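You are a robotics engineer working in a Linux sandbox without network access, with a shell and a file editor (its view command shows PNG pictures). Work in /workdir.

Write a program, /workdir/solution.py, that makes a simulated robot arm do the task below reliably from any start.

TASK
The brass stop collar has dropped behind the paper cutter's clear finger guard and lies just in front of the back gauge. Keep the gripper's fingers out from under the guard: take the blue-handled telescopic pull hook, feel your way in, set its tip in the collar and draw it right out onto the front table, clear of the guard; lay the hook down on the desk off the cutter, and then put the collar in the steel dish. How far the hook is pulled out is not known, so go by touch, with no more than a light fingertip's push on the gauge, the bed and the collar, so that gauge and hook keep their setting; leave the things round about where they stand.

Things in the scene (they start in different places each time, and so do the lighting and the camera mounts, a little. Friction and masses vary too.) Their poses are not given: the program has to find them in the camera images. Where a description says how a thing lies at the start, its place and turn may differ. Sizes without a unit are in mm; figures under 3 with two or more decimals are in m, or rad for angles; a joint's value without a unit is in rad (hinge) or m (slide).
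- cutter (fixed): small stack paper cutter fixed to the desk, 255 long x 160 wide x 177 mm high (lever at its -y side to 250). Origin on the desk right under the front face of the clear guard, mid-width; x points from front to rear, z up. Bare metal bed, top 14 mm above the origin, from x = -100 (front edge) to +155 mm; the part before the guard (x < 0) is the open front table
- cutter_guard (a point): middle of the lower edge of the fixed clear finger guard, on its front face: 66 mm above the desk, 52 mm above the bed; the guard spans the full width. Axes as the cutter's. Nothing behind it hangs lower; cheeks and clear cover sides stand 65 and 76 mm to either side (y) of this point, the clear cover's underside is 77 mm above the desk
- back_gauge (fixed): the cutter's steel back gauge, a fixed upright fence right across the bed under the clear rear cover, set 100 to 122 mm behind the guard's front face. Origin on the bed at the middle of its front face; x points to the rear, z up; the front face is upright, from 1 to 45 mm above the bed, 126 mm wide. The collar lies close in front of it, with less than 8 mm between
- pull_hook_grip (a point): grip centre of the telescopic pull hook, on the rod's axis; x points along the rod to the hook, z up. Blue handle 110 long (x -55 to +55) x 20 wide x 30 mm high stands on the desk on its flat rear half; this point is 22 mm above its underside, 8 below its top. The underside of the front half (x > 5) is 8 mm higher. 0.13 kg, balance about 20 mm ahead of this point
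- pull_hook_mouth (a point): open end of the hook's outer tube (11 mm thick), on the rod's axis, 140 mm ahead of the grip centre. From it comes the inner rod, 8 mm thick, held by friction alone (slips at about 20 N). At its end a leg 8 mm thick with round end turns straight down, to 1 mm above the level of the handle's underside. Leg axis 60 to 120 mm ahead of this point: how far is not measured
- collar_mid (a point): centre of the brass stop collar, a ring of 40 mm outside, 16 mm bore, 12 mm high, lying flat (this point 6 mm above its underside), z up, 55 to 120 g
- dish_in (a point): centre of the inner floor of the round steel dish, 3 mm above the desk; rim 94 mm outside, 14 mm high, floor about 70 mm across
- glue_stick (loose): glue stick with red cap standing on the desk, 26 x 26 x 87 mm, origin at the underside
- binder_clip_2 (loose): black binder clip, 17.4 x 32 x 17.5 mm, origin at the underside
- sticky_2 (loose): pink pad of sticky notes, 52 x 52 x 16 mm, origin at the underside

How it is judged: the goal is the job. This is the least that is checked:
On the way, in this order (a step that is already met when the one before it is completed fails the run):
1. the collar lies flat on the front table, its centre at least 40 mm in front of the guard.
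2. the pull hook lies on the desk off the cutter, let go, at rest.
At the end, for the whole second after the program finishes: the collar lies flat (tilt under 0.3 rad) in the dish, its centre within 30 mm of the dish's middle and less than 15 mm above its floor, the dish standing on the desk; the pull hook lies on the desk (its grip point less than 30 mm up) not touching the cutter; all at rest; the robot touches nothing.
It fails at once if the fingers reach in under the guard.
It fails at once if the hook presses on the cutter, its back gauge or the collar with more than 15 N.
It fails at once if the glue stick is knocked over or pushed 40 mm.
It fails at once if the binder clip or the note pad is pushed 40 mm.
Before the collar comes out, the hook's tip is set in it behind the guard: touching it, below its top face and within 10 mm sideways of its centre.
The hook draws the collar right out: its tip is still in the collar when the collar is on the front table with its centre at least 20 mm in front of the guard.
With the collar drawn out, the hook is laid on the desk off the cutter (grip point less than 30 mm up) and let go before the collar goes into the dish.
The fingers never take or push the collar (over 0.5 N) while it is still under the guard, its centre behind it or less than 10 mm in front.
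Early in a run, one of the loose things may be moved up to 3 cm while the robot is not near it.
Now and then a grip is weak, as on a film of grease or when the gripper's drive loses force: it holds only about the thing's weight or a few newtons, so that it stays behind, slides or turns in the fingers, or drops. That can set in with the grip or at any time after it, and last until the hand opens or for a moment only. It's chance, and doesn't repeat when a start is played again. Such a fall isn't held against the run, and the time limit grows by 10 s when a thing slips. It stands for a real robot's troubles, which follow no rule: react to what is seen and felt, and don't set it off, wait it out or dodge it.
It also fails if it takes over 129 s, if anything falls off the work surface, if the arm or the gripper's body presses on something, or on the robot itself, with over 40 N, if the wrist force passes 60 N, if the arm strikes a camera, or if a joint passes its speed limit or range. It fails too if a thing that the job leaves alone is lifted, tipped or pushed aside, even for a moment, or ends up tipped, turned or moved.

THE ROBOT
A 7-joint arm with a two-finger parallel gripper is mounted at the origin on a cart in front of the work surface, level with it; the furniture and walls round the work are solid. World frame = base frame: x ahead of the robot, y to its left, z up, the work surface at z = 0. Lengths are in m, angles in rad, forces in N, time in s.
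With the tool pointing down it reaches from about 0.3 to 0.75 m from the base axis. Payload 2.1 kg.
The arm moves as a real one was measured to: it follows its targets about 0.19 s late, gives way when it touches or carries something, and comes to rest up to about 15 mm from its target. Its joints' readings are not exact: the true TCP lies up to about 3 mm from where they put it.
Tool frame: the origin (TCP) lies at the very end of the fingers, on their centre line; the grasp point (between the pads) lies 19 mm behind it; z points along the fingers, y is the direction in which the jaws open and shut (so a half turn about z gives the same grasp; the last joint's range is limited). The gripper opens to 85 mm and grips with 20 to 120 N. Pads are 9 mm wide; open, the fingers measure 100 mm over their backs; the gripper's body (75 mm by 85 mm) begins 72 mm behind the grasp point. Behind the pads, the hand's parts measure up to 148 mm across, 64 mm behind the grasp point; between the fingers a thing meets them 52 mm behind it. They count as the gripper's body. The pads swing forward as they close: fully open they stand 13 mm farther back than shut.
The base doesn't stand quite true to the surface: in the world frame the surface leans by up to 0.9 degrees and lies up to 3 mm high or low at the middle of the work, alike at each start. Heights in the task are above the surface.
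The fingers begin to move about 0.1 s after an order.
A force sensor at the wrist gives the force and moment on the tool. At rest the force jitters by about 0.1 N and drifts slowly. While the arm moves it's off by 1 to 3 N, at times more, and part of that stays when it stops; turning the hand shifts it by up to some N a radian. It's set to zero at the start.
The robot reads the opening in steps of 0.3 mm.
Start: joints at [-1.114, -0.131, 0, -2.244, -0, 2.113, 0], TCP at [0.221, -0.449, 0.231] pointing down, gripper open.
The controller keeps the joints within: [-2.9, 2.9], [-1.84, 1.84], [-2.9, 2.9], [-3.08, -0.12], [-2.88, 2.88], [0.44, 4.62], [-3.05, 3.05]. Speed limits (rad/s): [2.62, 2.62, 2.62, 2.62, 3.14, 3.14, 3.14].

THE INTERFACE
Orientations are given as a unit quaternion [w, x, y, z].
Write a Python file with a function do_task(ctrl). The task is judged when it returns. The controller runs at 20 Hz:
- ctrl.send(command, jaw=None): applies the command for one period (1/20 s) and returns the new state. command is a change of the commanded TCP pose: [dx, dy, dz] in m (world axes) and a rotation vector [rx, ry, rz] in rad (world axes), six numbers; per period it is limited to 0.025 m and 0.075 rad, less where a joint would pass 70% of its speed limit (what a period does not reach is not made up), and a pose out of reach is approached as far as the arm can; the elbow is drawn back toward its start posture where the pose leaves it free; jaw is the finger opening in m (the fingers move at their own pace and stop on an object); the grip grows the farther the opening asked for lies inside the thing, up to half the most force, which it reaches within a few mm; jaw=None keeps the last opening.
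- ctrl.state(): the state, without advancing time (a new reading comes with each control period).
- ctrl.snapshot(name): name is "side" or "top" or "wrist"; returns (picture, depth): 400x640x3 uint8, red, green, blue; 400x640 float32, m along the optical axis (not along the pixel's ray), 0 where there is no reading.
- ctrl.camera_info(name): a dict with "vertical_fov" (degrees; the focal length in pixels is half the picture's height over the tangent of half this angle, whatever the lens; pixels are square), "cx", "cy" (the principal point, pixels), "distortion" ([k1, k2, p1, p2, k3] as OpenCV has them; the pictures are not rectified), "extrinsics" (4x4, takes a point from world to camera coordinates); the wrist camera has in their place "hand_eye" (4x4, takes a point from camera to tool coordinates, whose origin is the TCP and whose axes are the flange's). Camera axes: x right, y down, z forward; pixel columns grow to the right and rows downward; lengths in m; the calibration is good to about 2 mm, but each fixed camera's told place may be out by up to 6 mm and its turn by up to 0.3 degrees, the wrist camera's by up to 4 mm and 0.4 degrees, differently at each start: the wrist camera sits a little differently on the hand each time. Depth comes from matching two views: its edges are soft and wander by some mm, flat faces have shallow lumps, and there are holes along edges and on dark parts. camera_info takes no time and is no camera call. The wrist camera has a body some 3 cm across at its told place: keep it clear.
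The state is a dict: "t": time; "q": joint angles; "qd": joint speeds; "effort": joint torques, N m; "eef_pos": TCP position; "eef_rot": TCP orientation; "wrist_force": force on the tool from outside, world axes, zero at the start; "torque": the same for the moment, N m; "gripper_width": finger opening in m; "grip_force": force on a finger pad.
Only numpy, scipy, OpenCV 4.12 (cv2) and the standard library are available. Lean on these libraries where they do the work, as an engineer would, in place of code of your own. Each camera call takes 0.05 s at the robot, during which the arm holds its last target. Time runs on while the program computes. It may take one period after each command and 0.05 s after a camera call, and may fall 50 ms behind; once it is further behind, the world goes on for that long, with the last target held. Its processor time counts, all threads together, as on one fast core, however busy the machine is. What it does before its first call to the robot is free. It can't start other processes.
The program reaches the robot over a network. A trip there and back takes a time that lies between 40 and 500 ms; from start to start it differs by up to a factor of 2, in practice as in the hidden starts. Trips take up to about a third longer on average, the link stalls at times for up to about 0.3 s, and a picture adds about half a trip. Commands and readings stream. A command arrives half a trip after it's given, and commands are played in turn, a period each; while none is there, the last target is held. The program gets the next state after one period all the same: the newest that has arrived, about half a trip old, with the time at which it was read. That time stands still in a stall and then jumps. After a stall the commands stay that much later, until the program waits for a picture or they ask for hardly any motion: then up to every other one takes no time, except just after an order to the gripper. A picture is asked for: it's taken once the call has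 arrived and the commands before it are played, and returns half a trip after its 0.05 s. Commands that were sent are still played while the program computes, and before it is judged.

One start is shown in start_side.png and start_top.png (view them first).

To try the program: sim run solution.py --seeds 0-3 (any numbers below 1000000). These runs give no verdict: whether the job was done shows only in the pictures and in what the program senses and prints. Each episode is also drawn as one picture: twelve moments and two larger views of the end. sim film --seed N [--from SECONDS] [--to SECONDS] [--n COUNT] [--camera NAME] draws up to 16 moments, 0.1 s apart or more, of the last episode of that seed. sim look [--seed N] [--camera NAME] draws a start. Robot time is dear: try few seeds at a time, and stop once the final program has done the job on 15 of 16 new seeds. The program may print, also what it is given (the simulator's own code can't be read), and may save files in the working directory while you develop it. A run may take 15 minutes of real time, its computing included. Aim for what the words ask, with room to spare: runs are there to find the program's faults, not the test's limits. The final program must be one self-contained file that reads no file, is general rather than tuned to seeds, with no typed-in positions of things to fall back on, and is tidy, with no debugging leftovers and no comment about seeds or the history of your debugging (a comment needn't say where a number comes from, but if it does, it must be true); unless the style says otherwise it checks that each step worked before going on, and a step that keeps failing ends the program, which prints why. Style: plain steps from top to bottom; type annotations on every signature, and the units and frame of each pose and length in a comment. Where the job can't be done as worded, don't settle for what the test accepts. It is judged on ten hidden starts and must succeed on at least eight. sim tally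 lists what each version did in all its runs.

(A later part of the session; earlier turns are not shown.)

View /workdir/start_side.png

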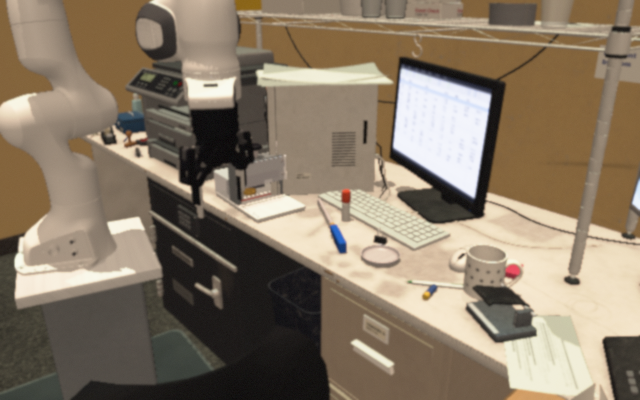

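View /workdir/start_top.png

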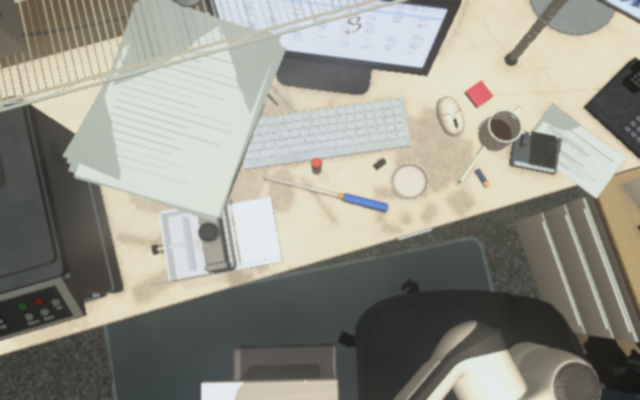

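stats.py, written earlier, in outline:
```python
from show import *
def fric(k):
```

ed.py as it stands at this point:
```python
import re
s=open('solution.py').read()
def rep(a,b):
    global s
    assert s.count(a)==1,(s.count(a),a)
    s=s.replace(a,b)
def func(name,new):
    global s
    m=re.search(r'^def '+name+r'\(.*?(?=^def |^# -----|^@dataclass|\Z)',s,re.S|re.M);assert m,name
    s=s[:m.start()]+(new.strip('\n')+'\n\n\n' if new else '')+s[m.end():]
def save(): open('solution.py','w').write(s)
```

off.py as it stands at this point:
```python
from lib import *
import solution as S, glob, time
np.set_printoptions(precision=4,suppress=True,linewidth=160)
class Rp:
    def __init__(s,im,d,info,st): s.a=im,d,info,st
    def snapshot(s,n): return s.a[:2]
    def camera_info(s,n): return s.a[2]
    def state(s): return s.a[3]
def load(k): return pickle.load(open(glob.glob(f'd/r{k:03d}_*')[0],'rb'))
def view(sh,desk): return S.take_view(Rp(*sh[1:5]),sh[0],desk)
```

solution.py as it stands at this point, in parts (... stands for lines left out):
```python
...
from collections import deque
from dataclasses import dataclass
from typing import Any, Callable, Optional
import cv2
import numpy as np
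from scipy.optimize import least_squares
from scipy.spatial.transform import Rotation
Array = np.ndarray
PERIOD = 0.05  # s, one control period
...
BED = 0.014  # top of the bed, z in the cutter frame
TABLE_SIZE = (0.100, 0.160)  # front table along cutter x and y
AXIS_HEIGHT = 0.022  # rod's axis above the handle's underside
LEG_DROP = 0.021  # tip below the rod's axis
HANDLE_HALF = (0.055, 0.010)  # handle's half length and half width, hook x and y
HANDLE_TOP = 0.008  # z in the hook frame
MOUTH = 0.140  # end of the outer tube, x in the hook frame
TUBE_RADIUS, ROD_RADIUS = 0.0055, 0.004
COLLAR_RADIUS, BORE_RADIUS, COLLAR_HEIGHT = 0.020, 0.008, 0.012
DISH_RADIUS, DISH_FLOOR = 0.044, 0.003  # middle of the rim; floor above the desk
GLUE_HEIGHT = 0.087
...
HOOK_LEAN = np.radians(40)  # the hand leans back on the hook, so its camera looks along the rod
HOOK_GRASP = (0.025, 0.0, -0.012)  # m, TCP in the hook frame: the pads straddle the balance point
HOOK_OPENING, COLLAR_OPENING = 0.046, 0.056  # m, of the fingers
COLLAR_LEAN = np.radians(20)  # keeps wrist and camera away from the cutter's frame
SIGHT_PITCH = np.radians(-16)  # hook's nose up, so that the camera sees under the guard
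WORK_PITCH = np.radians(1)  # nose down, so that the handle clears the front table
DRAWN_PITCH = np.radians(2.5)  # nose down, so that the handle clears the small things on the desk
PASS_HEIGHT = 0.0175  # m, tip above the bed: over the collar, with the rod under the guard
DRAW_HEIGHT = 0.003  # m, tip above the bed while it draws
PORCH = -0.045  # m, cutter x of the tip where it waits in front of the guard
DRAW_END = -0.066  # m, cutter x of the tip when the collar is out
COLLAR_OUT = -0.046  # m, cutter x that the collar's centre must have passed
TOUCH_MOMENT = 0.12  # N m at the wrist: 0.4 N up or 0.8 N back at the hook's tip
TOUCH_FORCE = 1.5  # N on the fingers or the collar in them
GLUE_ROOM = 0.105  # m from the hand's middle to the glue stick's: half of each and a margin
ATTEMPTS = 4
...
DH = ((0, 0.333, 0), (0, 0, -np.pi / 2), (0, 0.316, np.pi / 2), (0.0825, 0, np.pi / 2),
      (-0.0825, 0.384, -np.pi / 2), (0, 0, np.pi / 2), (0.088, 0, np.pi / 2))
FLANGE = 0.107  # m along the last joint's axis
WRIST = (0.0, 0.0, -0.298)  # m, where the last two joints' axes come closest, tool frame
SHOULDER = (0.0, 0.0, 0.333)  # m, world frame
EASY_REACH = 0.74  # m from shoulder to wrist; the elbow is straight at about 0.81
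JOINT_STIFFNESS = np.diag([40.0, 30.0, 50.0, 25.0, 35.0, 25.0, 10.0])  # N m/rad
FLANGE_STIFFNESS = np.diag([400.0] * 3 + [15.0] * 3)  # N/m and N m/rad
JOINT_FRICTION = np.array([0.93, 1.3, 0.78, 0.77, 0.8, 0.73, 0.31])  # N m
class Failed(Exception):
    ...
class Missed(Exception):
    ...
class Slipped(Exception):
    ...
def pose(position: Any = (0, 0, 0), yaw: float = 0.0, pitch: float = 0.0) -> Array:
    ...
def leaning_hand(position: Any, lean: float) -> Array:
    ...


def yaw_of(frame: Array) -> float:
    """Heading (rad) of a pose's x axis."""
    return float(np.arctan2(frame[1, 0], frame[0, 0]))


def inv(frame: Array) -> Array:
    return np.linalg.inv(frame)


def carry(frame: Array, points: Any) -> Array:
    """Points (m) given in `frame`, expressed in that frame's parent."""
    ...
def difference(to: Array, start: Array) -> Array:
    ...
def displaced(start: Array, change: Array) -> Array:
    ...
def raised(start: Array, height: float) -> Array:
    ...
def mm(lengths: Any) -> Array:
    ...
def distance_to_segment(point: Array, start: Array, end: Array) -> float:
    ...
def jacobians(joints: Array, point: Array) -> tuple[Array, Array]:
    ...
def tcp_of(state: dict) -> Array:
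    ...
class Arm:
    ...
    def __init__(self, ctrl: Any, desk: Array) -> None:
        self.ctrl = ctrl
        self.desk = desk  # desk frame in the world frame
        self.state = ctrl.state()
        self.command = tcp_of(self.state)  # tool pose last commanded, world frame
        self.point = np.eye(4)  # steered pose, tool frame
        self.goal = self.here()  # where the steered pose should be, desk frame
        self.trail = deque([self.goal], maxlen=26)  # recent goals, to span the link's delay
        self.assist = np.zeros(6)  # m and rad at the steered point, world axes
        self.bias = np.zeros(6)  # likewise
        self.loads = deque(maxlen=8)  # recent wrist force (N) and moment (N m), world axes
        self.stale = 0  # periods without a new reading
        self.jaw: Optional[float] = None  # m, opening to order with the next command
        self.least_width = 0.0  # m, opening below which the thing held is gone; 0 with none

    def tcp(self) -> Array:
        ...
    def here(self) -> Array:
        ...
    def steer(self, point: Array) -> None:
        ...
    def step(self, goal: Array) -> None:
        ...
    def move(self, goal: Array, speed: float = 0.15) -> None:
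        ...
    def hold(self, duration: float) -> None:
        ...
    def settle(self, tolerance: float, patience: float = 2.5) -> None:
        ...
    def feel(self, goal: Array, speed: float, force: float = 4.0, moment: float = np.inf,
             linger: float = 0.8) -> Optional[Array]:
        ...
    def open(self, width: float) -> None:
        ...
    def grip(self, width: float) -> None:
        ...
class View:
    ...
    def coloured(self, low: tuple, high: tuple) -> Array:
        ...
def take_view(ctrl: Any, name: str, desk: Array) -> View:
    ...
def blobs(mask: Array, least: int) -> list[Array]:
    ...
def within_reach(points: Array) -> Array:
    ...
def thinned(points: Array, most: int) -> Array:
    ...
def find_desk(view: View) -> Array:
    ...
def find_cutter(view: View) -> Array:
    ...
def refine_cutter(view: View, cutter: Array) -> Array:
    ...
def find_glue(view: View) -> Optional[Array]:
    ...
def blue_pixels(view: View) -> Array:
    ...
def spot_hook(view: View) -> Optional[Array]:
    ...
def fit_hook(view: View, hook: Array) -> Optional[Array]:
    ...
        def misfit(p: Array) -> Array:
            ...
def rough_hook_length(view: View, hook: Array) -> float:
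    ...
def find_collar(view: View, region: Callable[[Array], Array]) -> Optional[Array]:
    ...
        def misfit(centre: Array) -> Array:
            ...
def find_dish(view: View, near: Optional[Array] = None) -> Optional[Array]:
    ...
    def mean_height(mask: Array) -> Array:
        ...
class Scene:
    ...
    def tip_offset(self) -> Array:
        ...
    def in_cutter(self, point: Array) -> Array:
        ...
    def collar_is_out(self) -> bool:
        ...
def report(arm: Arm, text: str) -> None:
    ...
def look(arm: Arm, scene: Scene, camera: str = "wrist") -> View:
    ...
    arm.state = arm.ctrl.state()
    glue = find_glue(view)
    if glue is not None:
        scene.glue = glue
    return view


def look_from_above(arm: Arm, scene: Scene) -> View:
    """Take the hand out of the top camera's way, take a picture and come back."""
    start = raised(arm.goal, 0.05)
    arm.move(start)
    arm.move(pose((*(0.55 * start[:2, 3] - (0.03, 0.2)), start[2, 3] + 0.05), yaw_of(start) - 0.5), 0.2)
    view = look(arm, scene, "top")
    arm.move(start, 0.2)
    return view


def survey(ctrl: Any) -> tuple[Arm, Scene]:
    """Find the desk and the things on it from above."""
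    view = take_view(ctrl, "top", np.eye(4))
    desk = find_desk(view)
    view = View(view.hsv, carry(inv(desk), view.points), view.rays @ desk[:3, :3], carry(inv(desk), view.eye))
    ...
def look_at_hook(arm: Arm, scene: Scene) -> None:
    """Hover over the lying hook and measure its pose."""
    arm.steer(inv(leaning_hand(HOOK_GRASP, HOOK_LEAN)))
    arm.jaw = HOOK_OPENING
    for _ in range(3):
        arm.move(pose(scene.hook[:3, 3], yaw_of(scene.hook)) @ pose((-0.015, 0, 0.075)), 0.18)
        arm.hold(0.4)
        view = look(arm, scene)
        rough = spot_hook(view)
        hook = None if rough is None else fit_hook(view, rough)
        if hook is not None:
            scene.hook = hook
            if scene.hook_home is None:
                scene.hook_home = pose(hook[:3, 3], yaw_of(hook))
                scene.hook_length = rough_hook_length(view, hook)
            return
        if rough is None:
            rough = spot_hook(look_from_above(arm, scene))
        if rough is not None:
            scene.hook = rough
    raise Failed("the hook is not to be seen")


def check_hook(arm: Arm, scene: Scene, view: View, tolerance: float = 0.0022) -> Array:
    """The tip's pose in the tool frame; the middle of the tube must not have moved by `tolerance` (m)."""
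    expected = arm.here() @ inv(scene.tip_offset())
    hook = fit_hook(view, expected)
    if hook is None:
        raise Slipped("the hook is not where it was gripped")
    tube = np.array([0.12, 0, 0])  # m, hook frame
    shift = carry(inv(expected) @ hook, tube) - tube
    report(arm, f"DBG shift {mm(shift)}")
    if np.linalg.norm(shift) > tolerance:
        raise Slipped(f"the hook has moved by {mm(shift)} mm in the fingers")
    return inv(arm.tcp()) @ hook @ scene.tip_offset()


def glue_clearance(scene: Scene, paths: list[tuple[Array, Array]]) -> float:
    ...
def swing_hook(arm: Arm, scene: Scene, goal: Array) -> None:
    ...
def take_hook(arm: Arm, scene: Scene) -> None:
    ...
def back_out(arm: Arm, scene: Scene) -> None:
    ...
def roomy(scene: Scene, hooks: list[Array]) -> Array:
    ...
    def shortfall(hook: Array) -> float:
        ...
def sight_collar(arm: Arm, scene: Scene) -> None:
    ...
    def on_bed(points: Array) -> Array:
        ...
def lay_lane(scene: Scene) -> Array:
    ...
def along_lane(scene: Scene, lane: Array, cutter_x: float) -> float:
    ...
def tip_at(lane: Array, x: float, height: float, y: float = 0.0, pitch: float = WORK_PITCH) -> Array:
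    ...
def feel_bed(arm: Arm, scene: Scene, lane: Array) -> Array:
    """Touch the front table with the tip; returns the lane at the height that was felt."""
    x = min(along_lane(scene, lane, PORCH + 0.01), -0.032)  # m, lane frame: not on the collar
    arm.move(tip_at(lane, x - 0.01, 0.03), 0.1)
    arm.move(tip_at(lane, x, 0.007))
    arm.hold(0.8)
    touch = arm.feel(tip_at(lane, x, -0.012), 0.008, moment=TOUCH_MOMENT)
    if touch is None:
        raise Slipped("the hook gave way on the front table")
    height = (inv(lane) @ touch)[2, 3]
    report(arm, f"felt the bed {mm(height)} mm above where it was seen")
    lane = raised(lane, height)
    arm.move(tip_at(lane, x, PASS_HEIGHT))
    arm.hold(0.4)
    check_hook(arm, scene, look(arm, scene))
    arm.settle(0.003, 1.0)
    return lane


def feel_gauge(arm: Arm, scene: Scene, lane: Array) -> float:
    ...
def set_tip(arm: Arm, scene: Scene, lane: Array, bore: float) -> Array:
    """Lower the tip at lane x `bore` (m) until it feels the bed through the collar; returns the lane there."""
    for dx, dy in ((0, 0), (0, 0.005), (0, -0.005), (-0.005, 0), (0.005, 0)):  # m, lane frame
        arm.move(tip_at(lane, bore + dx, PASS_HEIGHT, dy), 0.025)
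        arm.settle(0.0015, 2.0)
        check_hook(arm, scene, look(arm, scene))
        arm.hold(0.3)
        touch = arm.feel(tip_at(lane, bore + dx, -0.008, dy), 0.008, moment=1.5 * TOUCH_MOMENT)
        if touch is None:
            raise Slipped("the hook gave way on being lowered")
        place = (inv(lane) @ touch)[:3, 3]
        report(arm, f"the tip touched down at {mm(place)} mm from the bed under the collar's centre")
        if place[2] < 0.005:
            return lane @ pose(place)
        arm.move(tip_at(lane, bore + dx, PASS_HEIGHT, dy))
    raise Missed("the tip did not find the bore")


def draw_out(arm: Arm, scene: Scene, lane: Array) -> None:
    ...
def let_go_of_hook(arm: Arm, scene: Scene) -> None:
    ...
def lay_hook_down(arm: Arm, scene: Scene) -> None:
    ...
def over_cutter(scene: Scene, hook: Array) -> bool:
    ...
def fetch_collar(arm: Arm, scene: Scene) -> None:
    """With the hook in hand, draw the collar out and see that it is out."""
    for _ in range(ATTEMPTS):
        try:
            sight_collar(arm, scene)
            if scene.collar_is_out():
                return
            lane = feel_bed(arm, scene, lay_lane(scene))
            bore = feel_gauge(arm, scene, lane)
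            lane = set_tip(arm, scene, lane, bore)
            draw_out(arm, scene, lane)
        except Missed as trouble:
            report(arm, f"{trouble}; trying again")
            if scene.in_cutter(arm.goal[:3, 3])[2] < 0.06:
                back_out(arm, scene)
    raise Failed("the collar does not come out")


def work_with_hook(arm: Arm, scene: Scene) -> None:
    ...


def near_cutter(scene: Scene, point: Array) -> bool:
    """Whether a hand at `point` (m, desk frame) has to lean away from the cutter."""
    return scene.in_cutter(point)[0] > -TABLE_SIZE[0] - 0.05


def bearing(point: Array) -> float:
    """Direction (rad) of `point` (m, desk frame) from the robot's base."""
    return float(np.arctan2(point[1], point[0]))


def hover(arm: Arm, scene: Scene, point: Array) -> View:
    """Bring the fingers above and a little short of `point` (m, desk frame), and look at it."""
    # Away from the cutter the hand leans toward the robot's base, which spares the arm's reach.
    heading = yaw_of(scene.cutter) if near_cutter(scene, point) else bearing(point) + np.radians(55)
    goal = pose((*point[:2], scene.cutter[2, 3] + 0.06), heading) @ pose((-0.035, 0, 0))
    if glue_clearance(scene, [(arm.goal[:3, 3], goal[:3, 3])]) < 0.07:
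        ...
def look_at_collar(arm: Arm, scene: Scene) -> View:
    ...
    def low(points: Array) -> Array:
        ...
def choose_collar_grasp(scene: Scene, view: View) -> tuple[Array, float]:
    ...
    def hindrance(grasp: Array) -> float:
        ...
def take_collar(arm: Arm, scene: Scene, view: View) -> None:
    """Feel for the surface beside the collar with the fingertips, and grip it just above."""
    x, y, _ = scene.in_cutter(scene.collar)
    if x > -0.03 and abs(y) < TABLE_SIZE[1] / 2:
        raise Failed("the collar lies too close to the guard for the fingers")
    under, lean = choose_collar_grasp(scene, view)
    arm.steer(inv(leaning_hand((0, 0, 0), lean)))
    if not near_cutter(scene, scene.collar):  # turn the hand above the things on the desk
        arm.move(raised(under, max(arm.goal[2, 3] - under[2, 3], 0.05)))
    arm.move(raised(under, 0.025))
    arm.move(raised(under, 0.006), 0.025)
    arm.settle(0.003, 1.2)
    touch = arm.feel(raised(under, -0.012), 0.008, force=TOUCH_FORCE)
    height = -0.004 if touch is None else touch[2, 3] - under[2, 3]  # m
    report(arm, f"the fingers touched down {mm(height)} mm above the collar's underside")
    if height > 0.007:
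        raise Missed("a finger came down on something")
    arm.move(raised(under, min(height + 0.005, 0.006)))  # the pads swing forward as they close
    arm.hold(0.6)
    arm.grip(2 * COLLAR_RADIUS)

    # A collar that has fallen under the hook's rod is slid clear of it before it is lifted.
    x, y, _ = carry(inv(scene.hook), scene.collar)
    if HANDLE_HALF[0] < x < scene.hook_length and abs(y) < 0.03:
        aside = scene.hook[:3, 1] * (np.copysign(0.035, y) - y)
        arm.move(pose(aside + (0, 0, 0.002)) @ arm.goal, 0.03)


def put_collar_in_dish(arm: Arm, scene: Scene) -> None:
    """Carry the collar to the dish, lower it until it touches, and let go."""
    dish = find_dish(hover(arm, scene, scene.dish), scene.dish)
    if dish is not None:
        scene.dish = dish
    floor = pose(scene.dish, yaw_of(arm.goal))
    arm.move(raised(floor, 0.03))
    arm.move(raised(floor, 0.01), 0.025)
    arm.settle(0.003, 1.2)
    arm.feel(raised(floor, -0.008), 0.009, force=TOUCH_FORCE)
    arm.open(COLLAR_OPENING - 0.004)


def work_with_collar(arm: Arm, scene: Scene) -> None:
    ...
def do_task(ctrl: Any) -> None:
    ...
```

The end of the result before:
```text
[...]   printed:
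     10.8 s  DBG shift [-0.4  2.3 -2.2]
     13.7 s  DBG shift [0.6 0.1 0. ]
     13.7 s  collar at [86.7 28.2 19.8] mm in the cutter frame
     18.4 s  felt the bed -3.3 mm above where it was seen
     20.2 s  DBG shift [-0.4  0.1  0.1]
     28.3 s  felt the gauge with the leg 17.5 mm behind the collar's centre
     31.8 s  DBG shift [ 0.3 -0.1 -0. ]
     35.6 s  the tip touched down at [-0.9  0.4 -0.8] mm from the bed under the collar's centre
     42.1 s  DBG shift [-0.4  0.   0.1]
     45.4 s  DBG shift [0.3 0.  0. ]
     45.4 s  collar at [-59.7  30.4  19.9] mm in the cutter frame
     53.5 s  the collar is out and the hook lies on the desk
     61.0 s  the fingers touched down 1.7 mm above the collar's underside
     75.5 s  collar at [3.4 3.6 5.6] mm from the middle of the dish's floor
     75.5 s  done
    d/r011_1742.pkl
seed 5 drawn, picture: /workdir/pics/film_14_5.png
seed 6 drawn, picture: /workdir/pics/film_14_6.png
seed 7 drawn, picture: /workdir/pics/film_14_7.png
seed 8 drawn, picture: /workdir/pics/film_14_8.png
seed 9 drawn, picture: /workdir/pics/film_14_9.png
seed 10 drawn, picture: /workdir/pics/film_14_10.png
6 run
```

```bash
cd /workdir; sim tally; cat >> stats.py <<'E'
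def audit(k):
    log,sh=load(k);St=[l[0] for l in log];t=np.array([s['t'] for s in St]);gf=np.array([s['grip_force'] for s in St]);w=np.array([s['gripper_width'] for s in St])
    weak=(gf<45)&(np.abs(w-np.roll(w,2))<.001)&(((w>.012)&(w<.022))|((w>.03)&(w<.041)))
    sc=sh[2][5];C=sh[-1][5]['cutter'];q=np.array([s['q'] for s in St])
    T=np.array([S.inv(l[3])@Tof(l[0]) for l in log]);g=sh[-1][5]['glue']
    d=min(S.distance_to_segment(g,S.carry(x,(0,-.06,-.083)),S.carry(x,(0,.06,-.083))) for x in T if S.carry(x,(0,0,-.083))[2]<.125)
    print(k,'weak',t[weak].round(1)[[0,-1]] if weak.any() else '', 'L %.3f'%sh[-1][5]['hook_length'],'yaw %.0f'%np.degrees(S.yaw_of(C)),'q4max %.2f q7max %.2f'%(q[:,3].max(),q[:,6].max()),'knuckle-glue %.3f'%d,'glue moved',S.mm(g-sh[1][5]['glue']),'hook',S.mm(sh[-1][5]['hook'][:3,3]-sh[-1][5]['hook_home'][:3,3]),'dish',S.mm(sh[-1][5]['dish']-sh[1][5]['dish']))
E
python3 -c "
from stats import *
for k in range(5,12): audit(k)
traces(11,0,80);shots(11,None,cols=4)"
```

View /workdir/m.png

View /workdir/pics/film_8_3.png

```text
version 1, p0.py: 1 runs, on seeds 0; peak wrist force 0 N, highest fall 0 mm, largest shift of a thing to be left alone 0 mm
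version 2, p1.py: 1 runs, on seeds 0; peak wrist force 1 N, highest fall 0 mm, largest shift of a thing to be left alone 0 mm
version 3, dev.py: 1 runs, on seeds 0; peak wrist force 15 N, highest fall 11 mm, largest shift of a thing to be left alone 0 mm
version 4, dev.py: 2 runs, on seeds 1-2; peak wrist force 13 N, highest fall 0 mm, largest shift of a thing to be left alone 0 mm
version 5, dev.py: 1 runs, on seeds 3; peak wrist force 14 N, highest fall 49 mm, largest shift of a thing to be left alone 12 mm
version 6, dev.py: 1 runs, on seeds 4; peak wrist force 8 N, highest fall 15 mm, largest shift of a thing to be left alone 0 mm
version 7, dev.py: 1 runs, on seeds 3; peak wrist force 8 N, highest fall 49 mm, largest shift of a thing to be left alone 0 mm
version 8, dev.py: 6 runs, on seeds 5-10; peak wrist force 10 N, highest fall 0 mm, largest shift of a thing to be left alone 0 mm
The program as it stands hasn't run.
5 weak [49.3 49.3] L 0.219 yaw 105 q4max -1.49 q7max 2.19 knuckle-glue 0.048 glue moved [-1.4 -0.   0.3] hook [-1.1  1.4 -0.4] dish [ 2.1  4.6 -1.7]
6 weak  L 0.204 yaw 102 q4max -1.55 q7max 1.76 knuckle-glue 0.044 glue moved [ -7.4  -8.7 -13.8] hook [-2.9  0.7 -0.3] dish [0.  1.6 3.5]
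7 weak [48.2 48.2] L 0.260 yaw 101 q4max -1.56 q7max 1.83 knuckle-glue 0.047 glue moved [-4.5 -8.5  1.4] hook [ 0.2  1.1 -0.7] dish [20.3 10.6  3.6]
8 weak  L 0.260 yaw 107 q4max -1.50 q7max 1.81 knuckle-glue 0.058 glue moved [ 3.8 -3.7  0.4] hook [-2.6  1.4 -1. ] dish [10.6 -1.5  0.3]
9 weak [51.1 51.1] L 0.218 yaw 107 q4max -1.68 q7max 1.80 knuckle-glue 0.051 glue moved [  2.2 -12.   -6.3] hook [-0.8  2.4 -0.8] dish [0.7 1.5 0.3]
10 weak  L 0.240 yaw 99 q4max -1.57 q7max 1.80 knuckle-glue 0.082 glue moved [-3.8 -7.2  1.1] hook [-3.1  1.  -1. ] dish [-6.1 -1.5  1.9]
11 weak [50.6 50.6] L 0.210 yaw 100 q4max -1.65 q7max 1.79 knuckle-glue 0.050 glue moved [ -0.1 -13.4  -5.2] hook [-0.9  2.  -1.4] dish [-15.8   7.6  -0.2]
```

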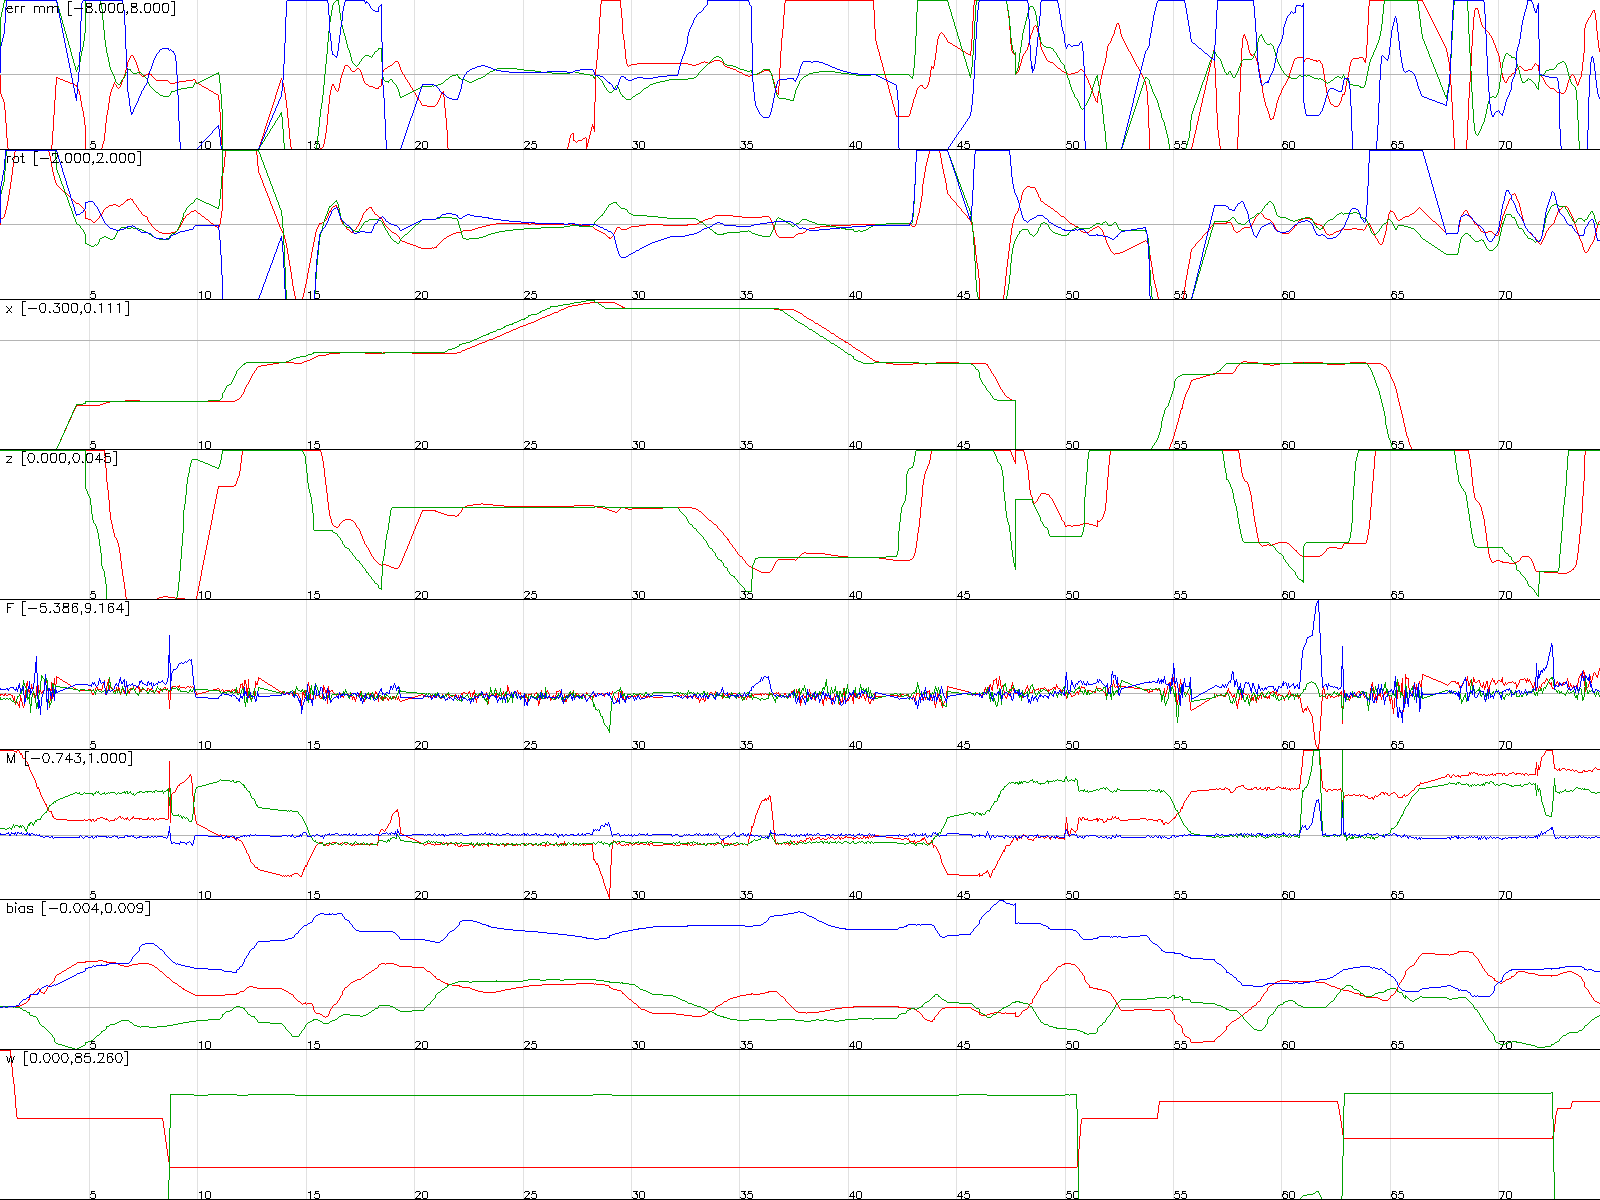

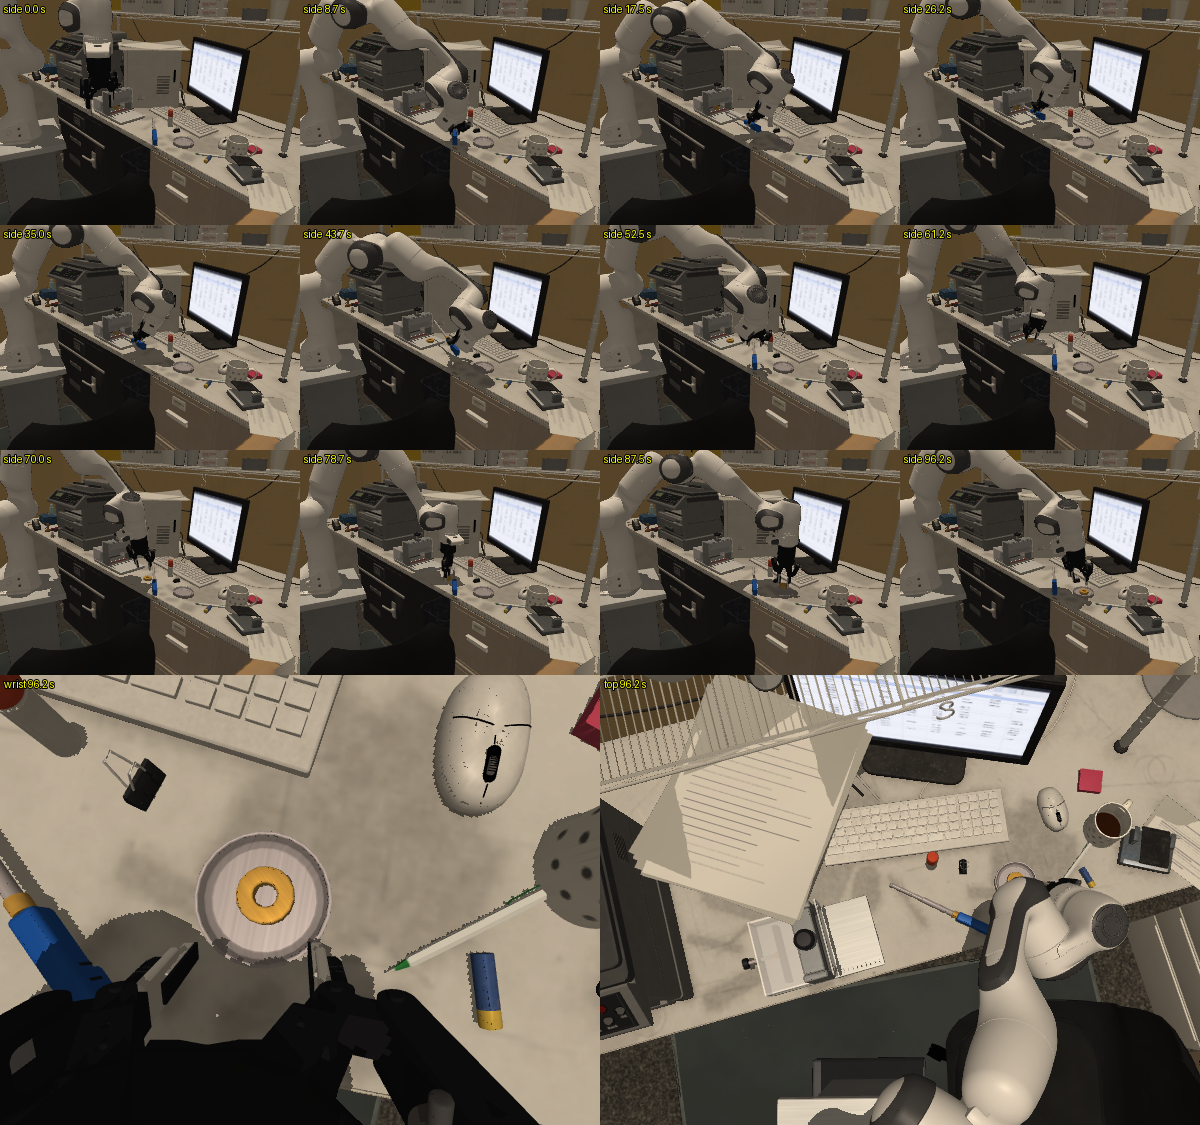

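```bash
cd /workdir; python3 - <<'E'
from ed import *
rep('''    report(arm, f"DBG shift {mm(shift)}")\n''','')
rep('''    check_hook(arm, scene, look(arm, scene))
    arm.move(tip_at(lane, end + 0.003, 0.03, pitch=DRAWN_PITCH), 0.035)
''','''    arm.move(tip_at(lane, end + 0.003, 0.025, pitch=DRAWN_PITCH), 0.035)
    arm.hold(0.2)
    check_hook(arm, scene, look(arm, scene))
''')
rep('''            if scene.in_cutter(arm.goal[:3, 3])[2] < 0.06:
''','''            if scene.in_cutter(arm.goal[:3, 3])[2] < 0.06:  # m: the tip is down at the bed
                check_hook(arm, scene, look(arm, scene))
''')
rep('''    arm.move(raised(under, 0.006), 0.025)
    arm.settle(0.003, 1.2)
    touch = arm.feel(raised(under, -0.012), 0.008, force=TOUCH_FORCE)
''','''    arm.move(raised(under, 0.005), 0.02)
    arm.settle(0.003, 1.2)
    touch = arm.feel(raised(under, -0.010), 0.0045, force=TOUCH_FORCE, moment=TOUCH_MOMENT)
''')
rep("arm.feel(raised(floor, -0.008), 0.009, force=TOUCH_FORCE)","arm.feel(raised(floor, -0.008), 0.007, force=TOUCH_FORCE, moment=TOUCH_MOMENT)")
func('look_from_above','''
def look_from_above(arm: Arm, scene: Scene) -> View:
    """Swing the hand back to where it started, out of the top camera's way, take a picture and return."""
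    above = raised(arm.goal, 0.06)  # desk frame
    arm.move(above)
    arm.move(pose(arm.start, yaw_of(above) + bearing(arm.start) - bearing(above[:3, 3])), 0.2)
    view = look(arm, scene, "top")
    arm.move(above, 0.2)
    return view
''')
rep('''        self.trail = deque([self.goal], maxlen=26)''','''        self.start = self.goal[:3, 3].copy()  # m, where the TCP began, desk frame
        self.trail = deque([self.goal], maxlen=26)''')
func('bearing','')
rep('''def inv(frame''','''def bearing(point: Array) -> float:
    """Direction (rad) of `point` (m, desk frame) from the robot's base."""
    return float(np.arctan2(point[1], point[0]))


def inv(frame''')
save()
E
cat > p2.py <<'E'
import pickle, os
def do_task(ctrl):
    im,d=ctrl.snapshot('top'); i=ctrl.camera_info('top')
    pickle.dump((im,d,i,ctrl.state()),open('d/t_%d.pkl'%int(i['cx']*1e6),'wb'))
E
sim run p2.py --seeds 20-43 | grep -c ran; python3 - <<'E'
from off import *
ims=[]
for f in sorted(glob.glob('d/t_*')):
    a=pickle.load(open(f,'rb'));im=np.ascontiguousarray(a[0][...,::-1])
    try:
        arm,sc=S.survey(Rp(*a))
        E=a[2]['extrinsics']@arm.desk
        def dot(p,c):
            q=K(a[2])@S.carry(E,p);cv2.circle(im,(int(q[0]/q[2]),int(q[1]/q[2])),2,c,-1)
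        for p in [(-.1,.08,.014),(-.1,-.08,.014),(0,.08,.014),(0,0,.014)]:dot(S.carry(sc.cutter,p),(0,0,255))
        for x in (-.055,.055,.2):dot(S.carry(sc.hook,(x,0,0)),(0,255,0))
        dot(sc.dish,(255,0,255));dot(sc.glue,(255,255,0))
        print(sc.cutter[:3,3].round(3),round(np.degrees(S.yaw_of(sc.cutter))),sc.hook[:3,3].round(3),round(np.degrees(S.yaw_of(sc.hook))),sc.dish.round(3),'glue',S.mm(sc.in_cutter(sc.glue))[:2],S.mm(S.carry(S.inv(sc.hook),sc.glue))[:2],'dish',S.mm(S.carry(S.inv(sc.hook),sc.dish))[:2])
    except Exception as e: print(f,repr(e))
    ims.append(im[120:300,140:500])
cv2.imwrite('m.png',np.vstack([np.hstack(ims[i:i+4]) for i in range(0,24,4)]))
E
```

View /workdir/m.png

```text
24
[0.492 0.036 0.   ] 106 [ 0.506 -0.3    0.021] 55 [ 0.569 -0.39   0.003] glue [-281.2  -64.5] [141.3 -54.9] dish [ -38.  -103.1]
Traceback (most recent call last):
  File "<stdin>", line 16, in <module>
ValueError: need at least one array to concatenate
```

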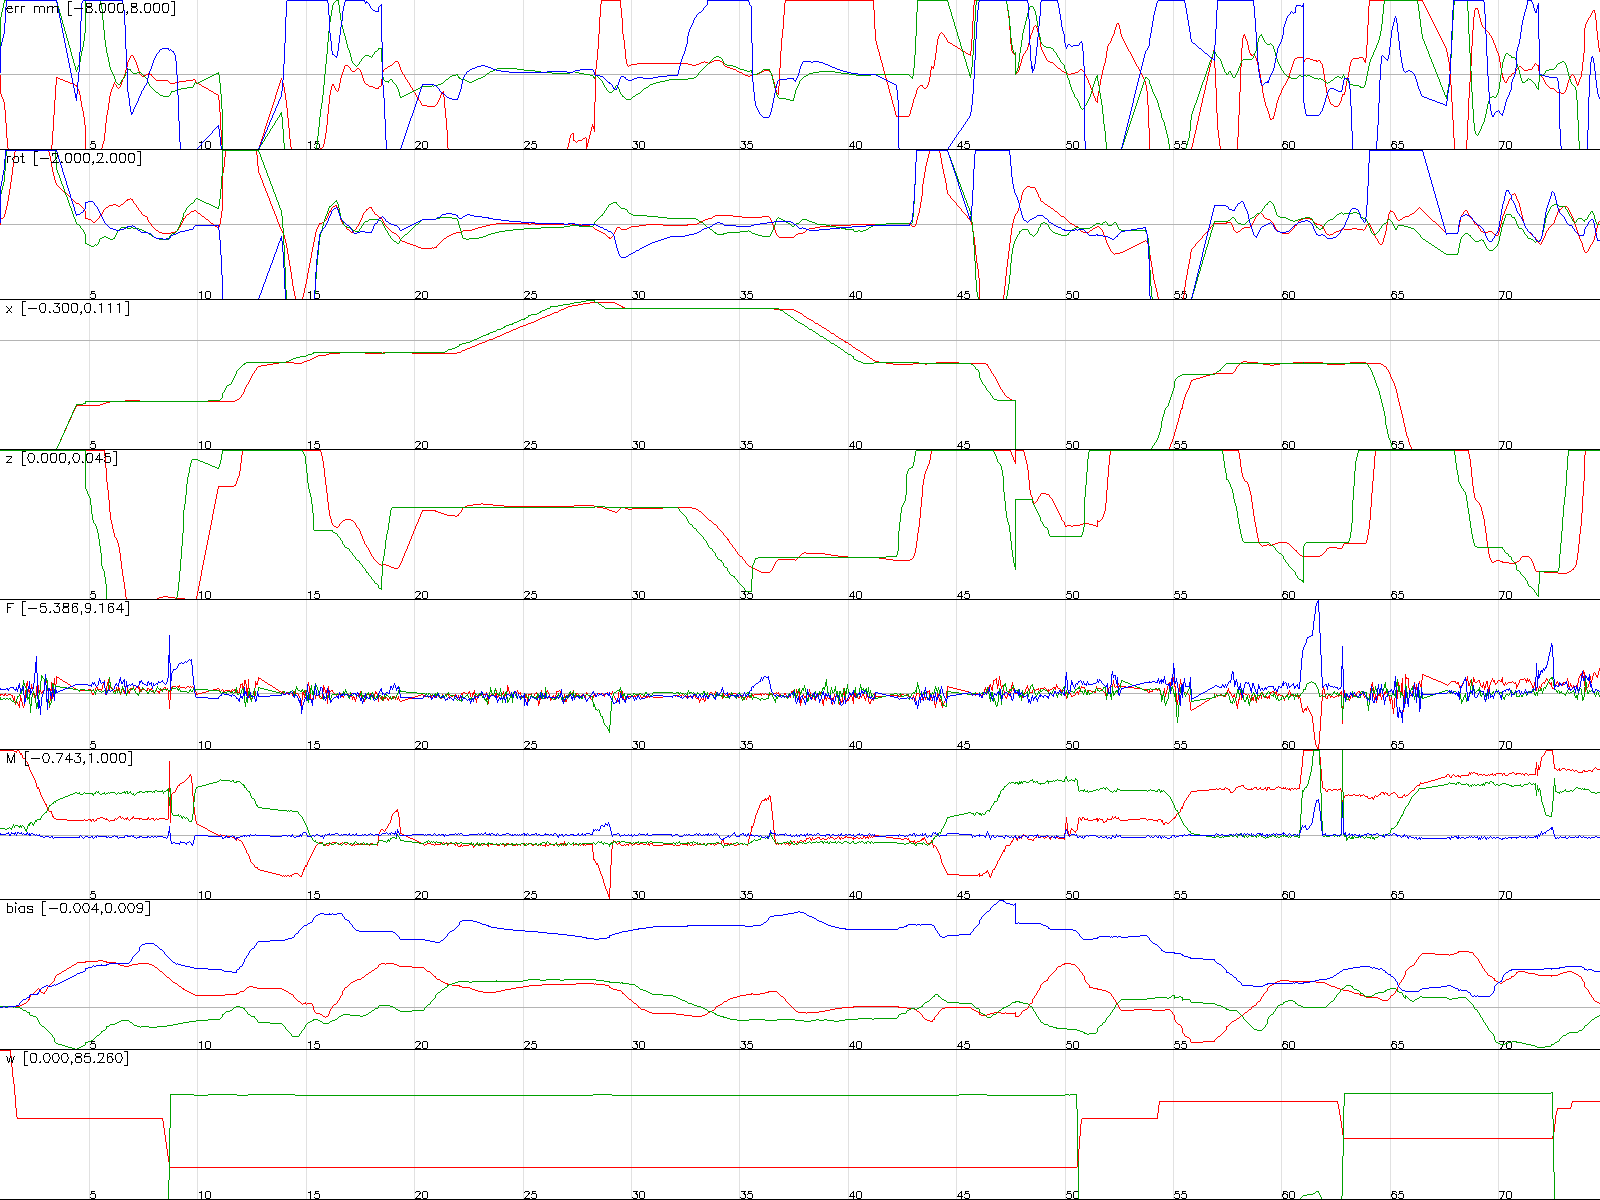

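```bash
cd /workdir; rm d/t_*; sed -i "s/int(i\['cx'\]\*1e6)/int(im.sum())/" p2.py; sim run p2.py --seeds 20-43 | grep -c ran; cat > surv.py <<'E'
from off import *
ims=[]
for f in sorted(glob.glob('d/t_*')):
    a=pickle.load(open(f,'rb'));im=np.ascontiguousarray(a[0][...,::-1])
    try:
        arm,sc=S.survey(Rp(*a))
        E=a[2]['extrinsics']@arm.desk
        def dot(p,c):
            q=K(a[2])@S.carry(E,p);cv2.circle(im,(int(q[0]/q[2]),int(q[1]/q[2])),2,c,-1)
        for p in [(-.1,.08,.014),(-.1,-.08,.014),(0,.08,.014),(0,0,.014)]:dot(S.carry(sc.cutter,p),(0,0,255))
        for x in (-.055,.055,.2):dot(S.carry(sc.hook,(x,0,0)),(0,255,0))
        dot(sc.dish,(255,0,255));dot(sc.glue,(255,255,0))
        print(sc.cutter[:2,3].round(3),round(np.degrees(S.yaw_of(sc.cutter))),sc.hook[:3,3].round(3),round(np.degrees(S.yaw_of(sc.hook))),sc.dish.round(3),'glue',S.mm(sc.in_cutter(sc.glue))[:2],S.mm(S.carry(S.inv(sc.hook),sc.glue))[:2],'dish',S.mm(S.carry(S.inv(sc.hook),sc.dish))[:2])
    except Exception as e: print(f,repr(e))
    ims.append(im[120:300,140:500])
cv2.imwrite('m.png',np.vstack([np.hstack(ims[i:i+4]) for i in range(0,24,4)]))
E
python3 surv.py
```

View /workdir/m.png

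```text
24
[0.49  0.059] 106 [ 0.541 -0.262  0.021] 74 [ 0.58  -0.381  0.001] glue [-289.4  -86.4] [ 96.3 -90.3] dish [-103.6  -69.2]
[0.49  0.071] 108 [ 0.503 -0.295  0.021] 65 [ 0.589 -0.398  0.003] glue [-314.3  -42. ] [127.3 -78.6] dish [ -56.4 -121.5]
[0.48  0.059] 101 [ 0.532 -0.205  0.023] 69 [ 0.546 -0.33   0.002] glue [-243.2  -78.9] [ 63.  -51.4] dish [-111.4  -57.8]
[0.493 0.068] 102 [ 0.517 -0.288  0.021] 56 [ 0.566 -0.376  0.002] glue [-304.   -65.2] [117.8 -47.1] dish [-46.4 -89.6]
[0.498 0.051] 98 [ 0.522 -0.254  0.021] 62 [ 0.582 -0.406  0.002] glue [-251.7 -105.9] [115.4 -68.2] dish [-106.4 -124. ]
[0.488 0.057] 101 [ 0.503 -0.3    0.021] 62 [ 0.584 -0.403  0.002] glue [-262.9  -82.3] [155.2 -49.3] dish [ -53.8 -119.7]
[0.485 0.07 ] 102 [ 0.548 -0.253  0.023] 75 [ 0.591 -0.37   0.004] glue [-254.8 -120. ] [123.5 -77.5] dish [-101.6  -71.9]
[0.488 0.047] 105 [ 0.513 -0.275  0.021] 60 [ 0.58  -0.425  0.004] glue [-268.9 -104.1] [147.8 -81.3] dish [ -97.6 -132.7]
[0.499 0.066] 98 [ 0.551 -0.281  0.023] 69 [ 0.603 -0.386  0.004] glue [-273.7  -99.7] [116.1 -47.5] dish [-78.1 -86.7]
[0.492 0.036] 106 [ 0.506 -0.3    0.021] 55 [ 0.569 -0.39   0.003] glue [-281.2  -64.5] [141.3 -54.9] dish [ -38.  -103.1]
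[0.496 0.048] 104 [ 0.538 -0.303  0.022] 63 [ 0.59  -0.389  0.003] glue [-271.  -103.5] [158.2 -57.7] dish [-52.3 -85.7]
[0.481 0.049] 103 [ 0.51  -0.241  0.02 ] 60 [ 0.566 -0.417  0.002] glue [-234.9 -112.8] [140.2 -70.6] dish [-123.5 -137.7]
[0.48  0.052] 105 [ 0.522 -0.254  0.022] 67 [ 0.592 -0.396  0.001] glue [-257.4  -93.4] [119.1 -74.1] dish [-104.7 -118.8]
[0.487 0.059] 99 [ 0.505 -0.322  0.021] 58 [ 0.569 -0.419  0.003] glue [-288.3 -117.8] [172.5 -59.8] dish [ -47.5 -105.3]
[0.502 0.049] 101 [ 0.519 -0.299  0.022] 61 [ 0.592 -0.393  0.002] glue [-264.  -108.9] [165.6 -69. ] dish [ -46.2 -110.1]
[0.479 0.028] 102 [ 0.503 -0.281  0.021] 61 [ 0.588 -0.338  0.003] glue [-235.4  -94.2] [142.7 -52.7] dish [  -8.3 -101.9]
[0.485 0.045] 105 [ 0.529 -0.18   0.022] 68 [ 0.578 -0.4    0.002] glue [-200.4  -88.5] [ 86.1 -67. ] dish [-187.  -126.5]
[0.487 0.054] 109 [ 0.516 -0.3    0.022] 55 [ 0.59  -0.398  0.004] glue [-304.  -76.] [157.1 -65.1] dish [ -38.8 -116.7]
[0.492 0.056] 101 [ 0.508 -0.309  0.021] 59 [ 0.59  -0.355  0.002] glue [-293.5  -84.6] [140.5 -57.9] dish [  1.7 -94.3]
[0.485 0.071] 100 [ 0.543 -0.21   0.022] 70 [ 0.573 -0.414  0.003] glue [-259.4  -97.3] [ 66.  -61.7] dish [-181.7  -98.1]
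[0.495 0.05 ] 106 [ 0.545 -0.221  0.022] 69 [ 0.583 -0.377  0.003] glue [-248.6  -84.2] [ 88.6 -74.2] dish [-131.5  -91.6]
[0.48  0.057] 104 [ 0.513 -0.308  0.023] 61 [ 0.581 -0.388  0.003] glue [-287.5  -97.9] [159.6 -60.7] dish [-36.2 -98.7]
[0.485 0.046] 103 [ 0.524 -0.187  0.022] 65 [ 0.597 -0.33   0.003] glue [-144.6 -118.3] [154.4 -48.8] dish [ -99.5 -126.7]
[0.482 0.069] 104 [ 0.511 -0.316  0.022] 65 [ 0.568 -0.412  0.003] glue [-310.8  -93.7] [155.6 -80. ] dish [-62.2 -92.4]
```

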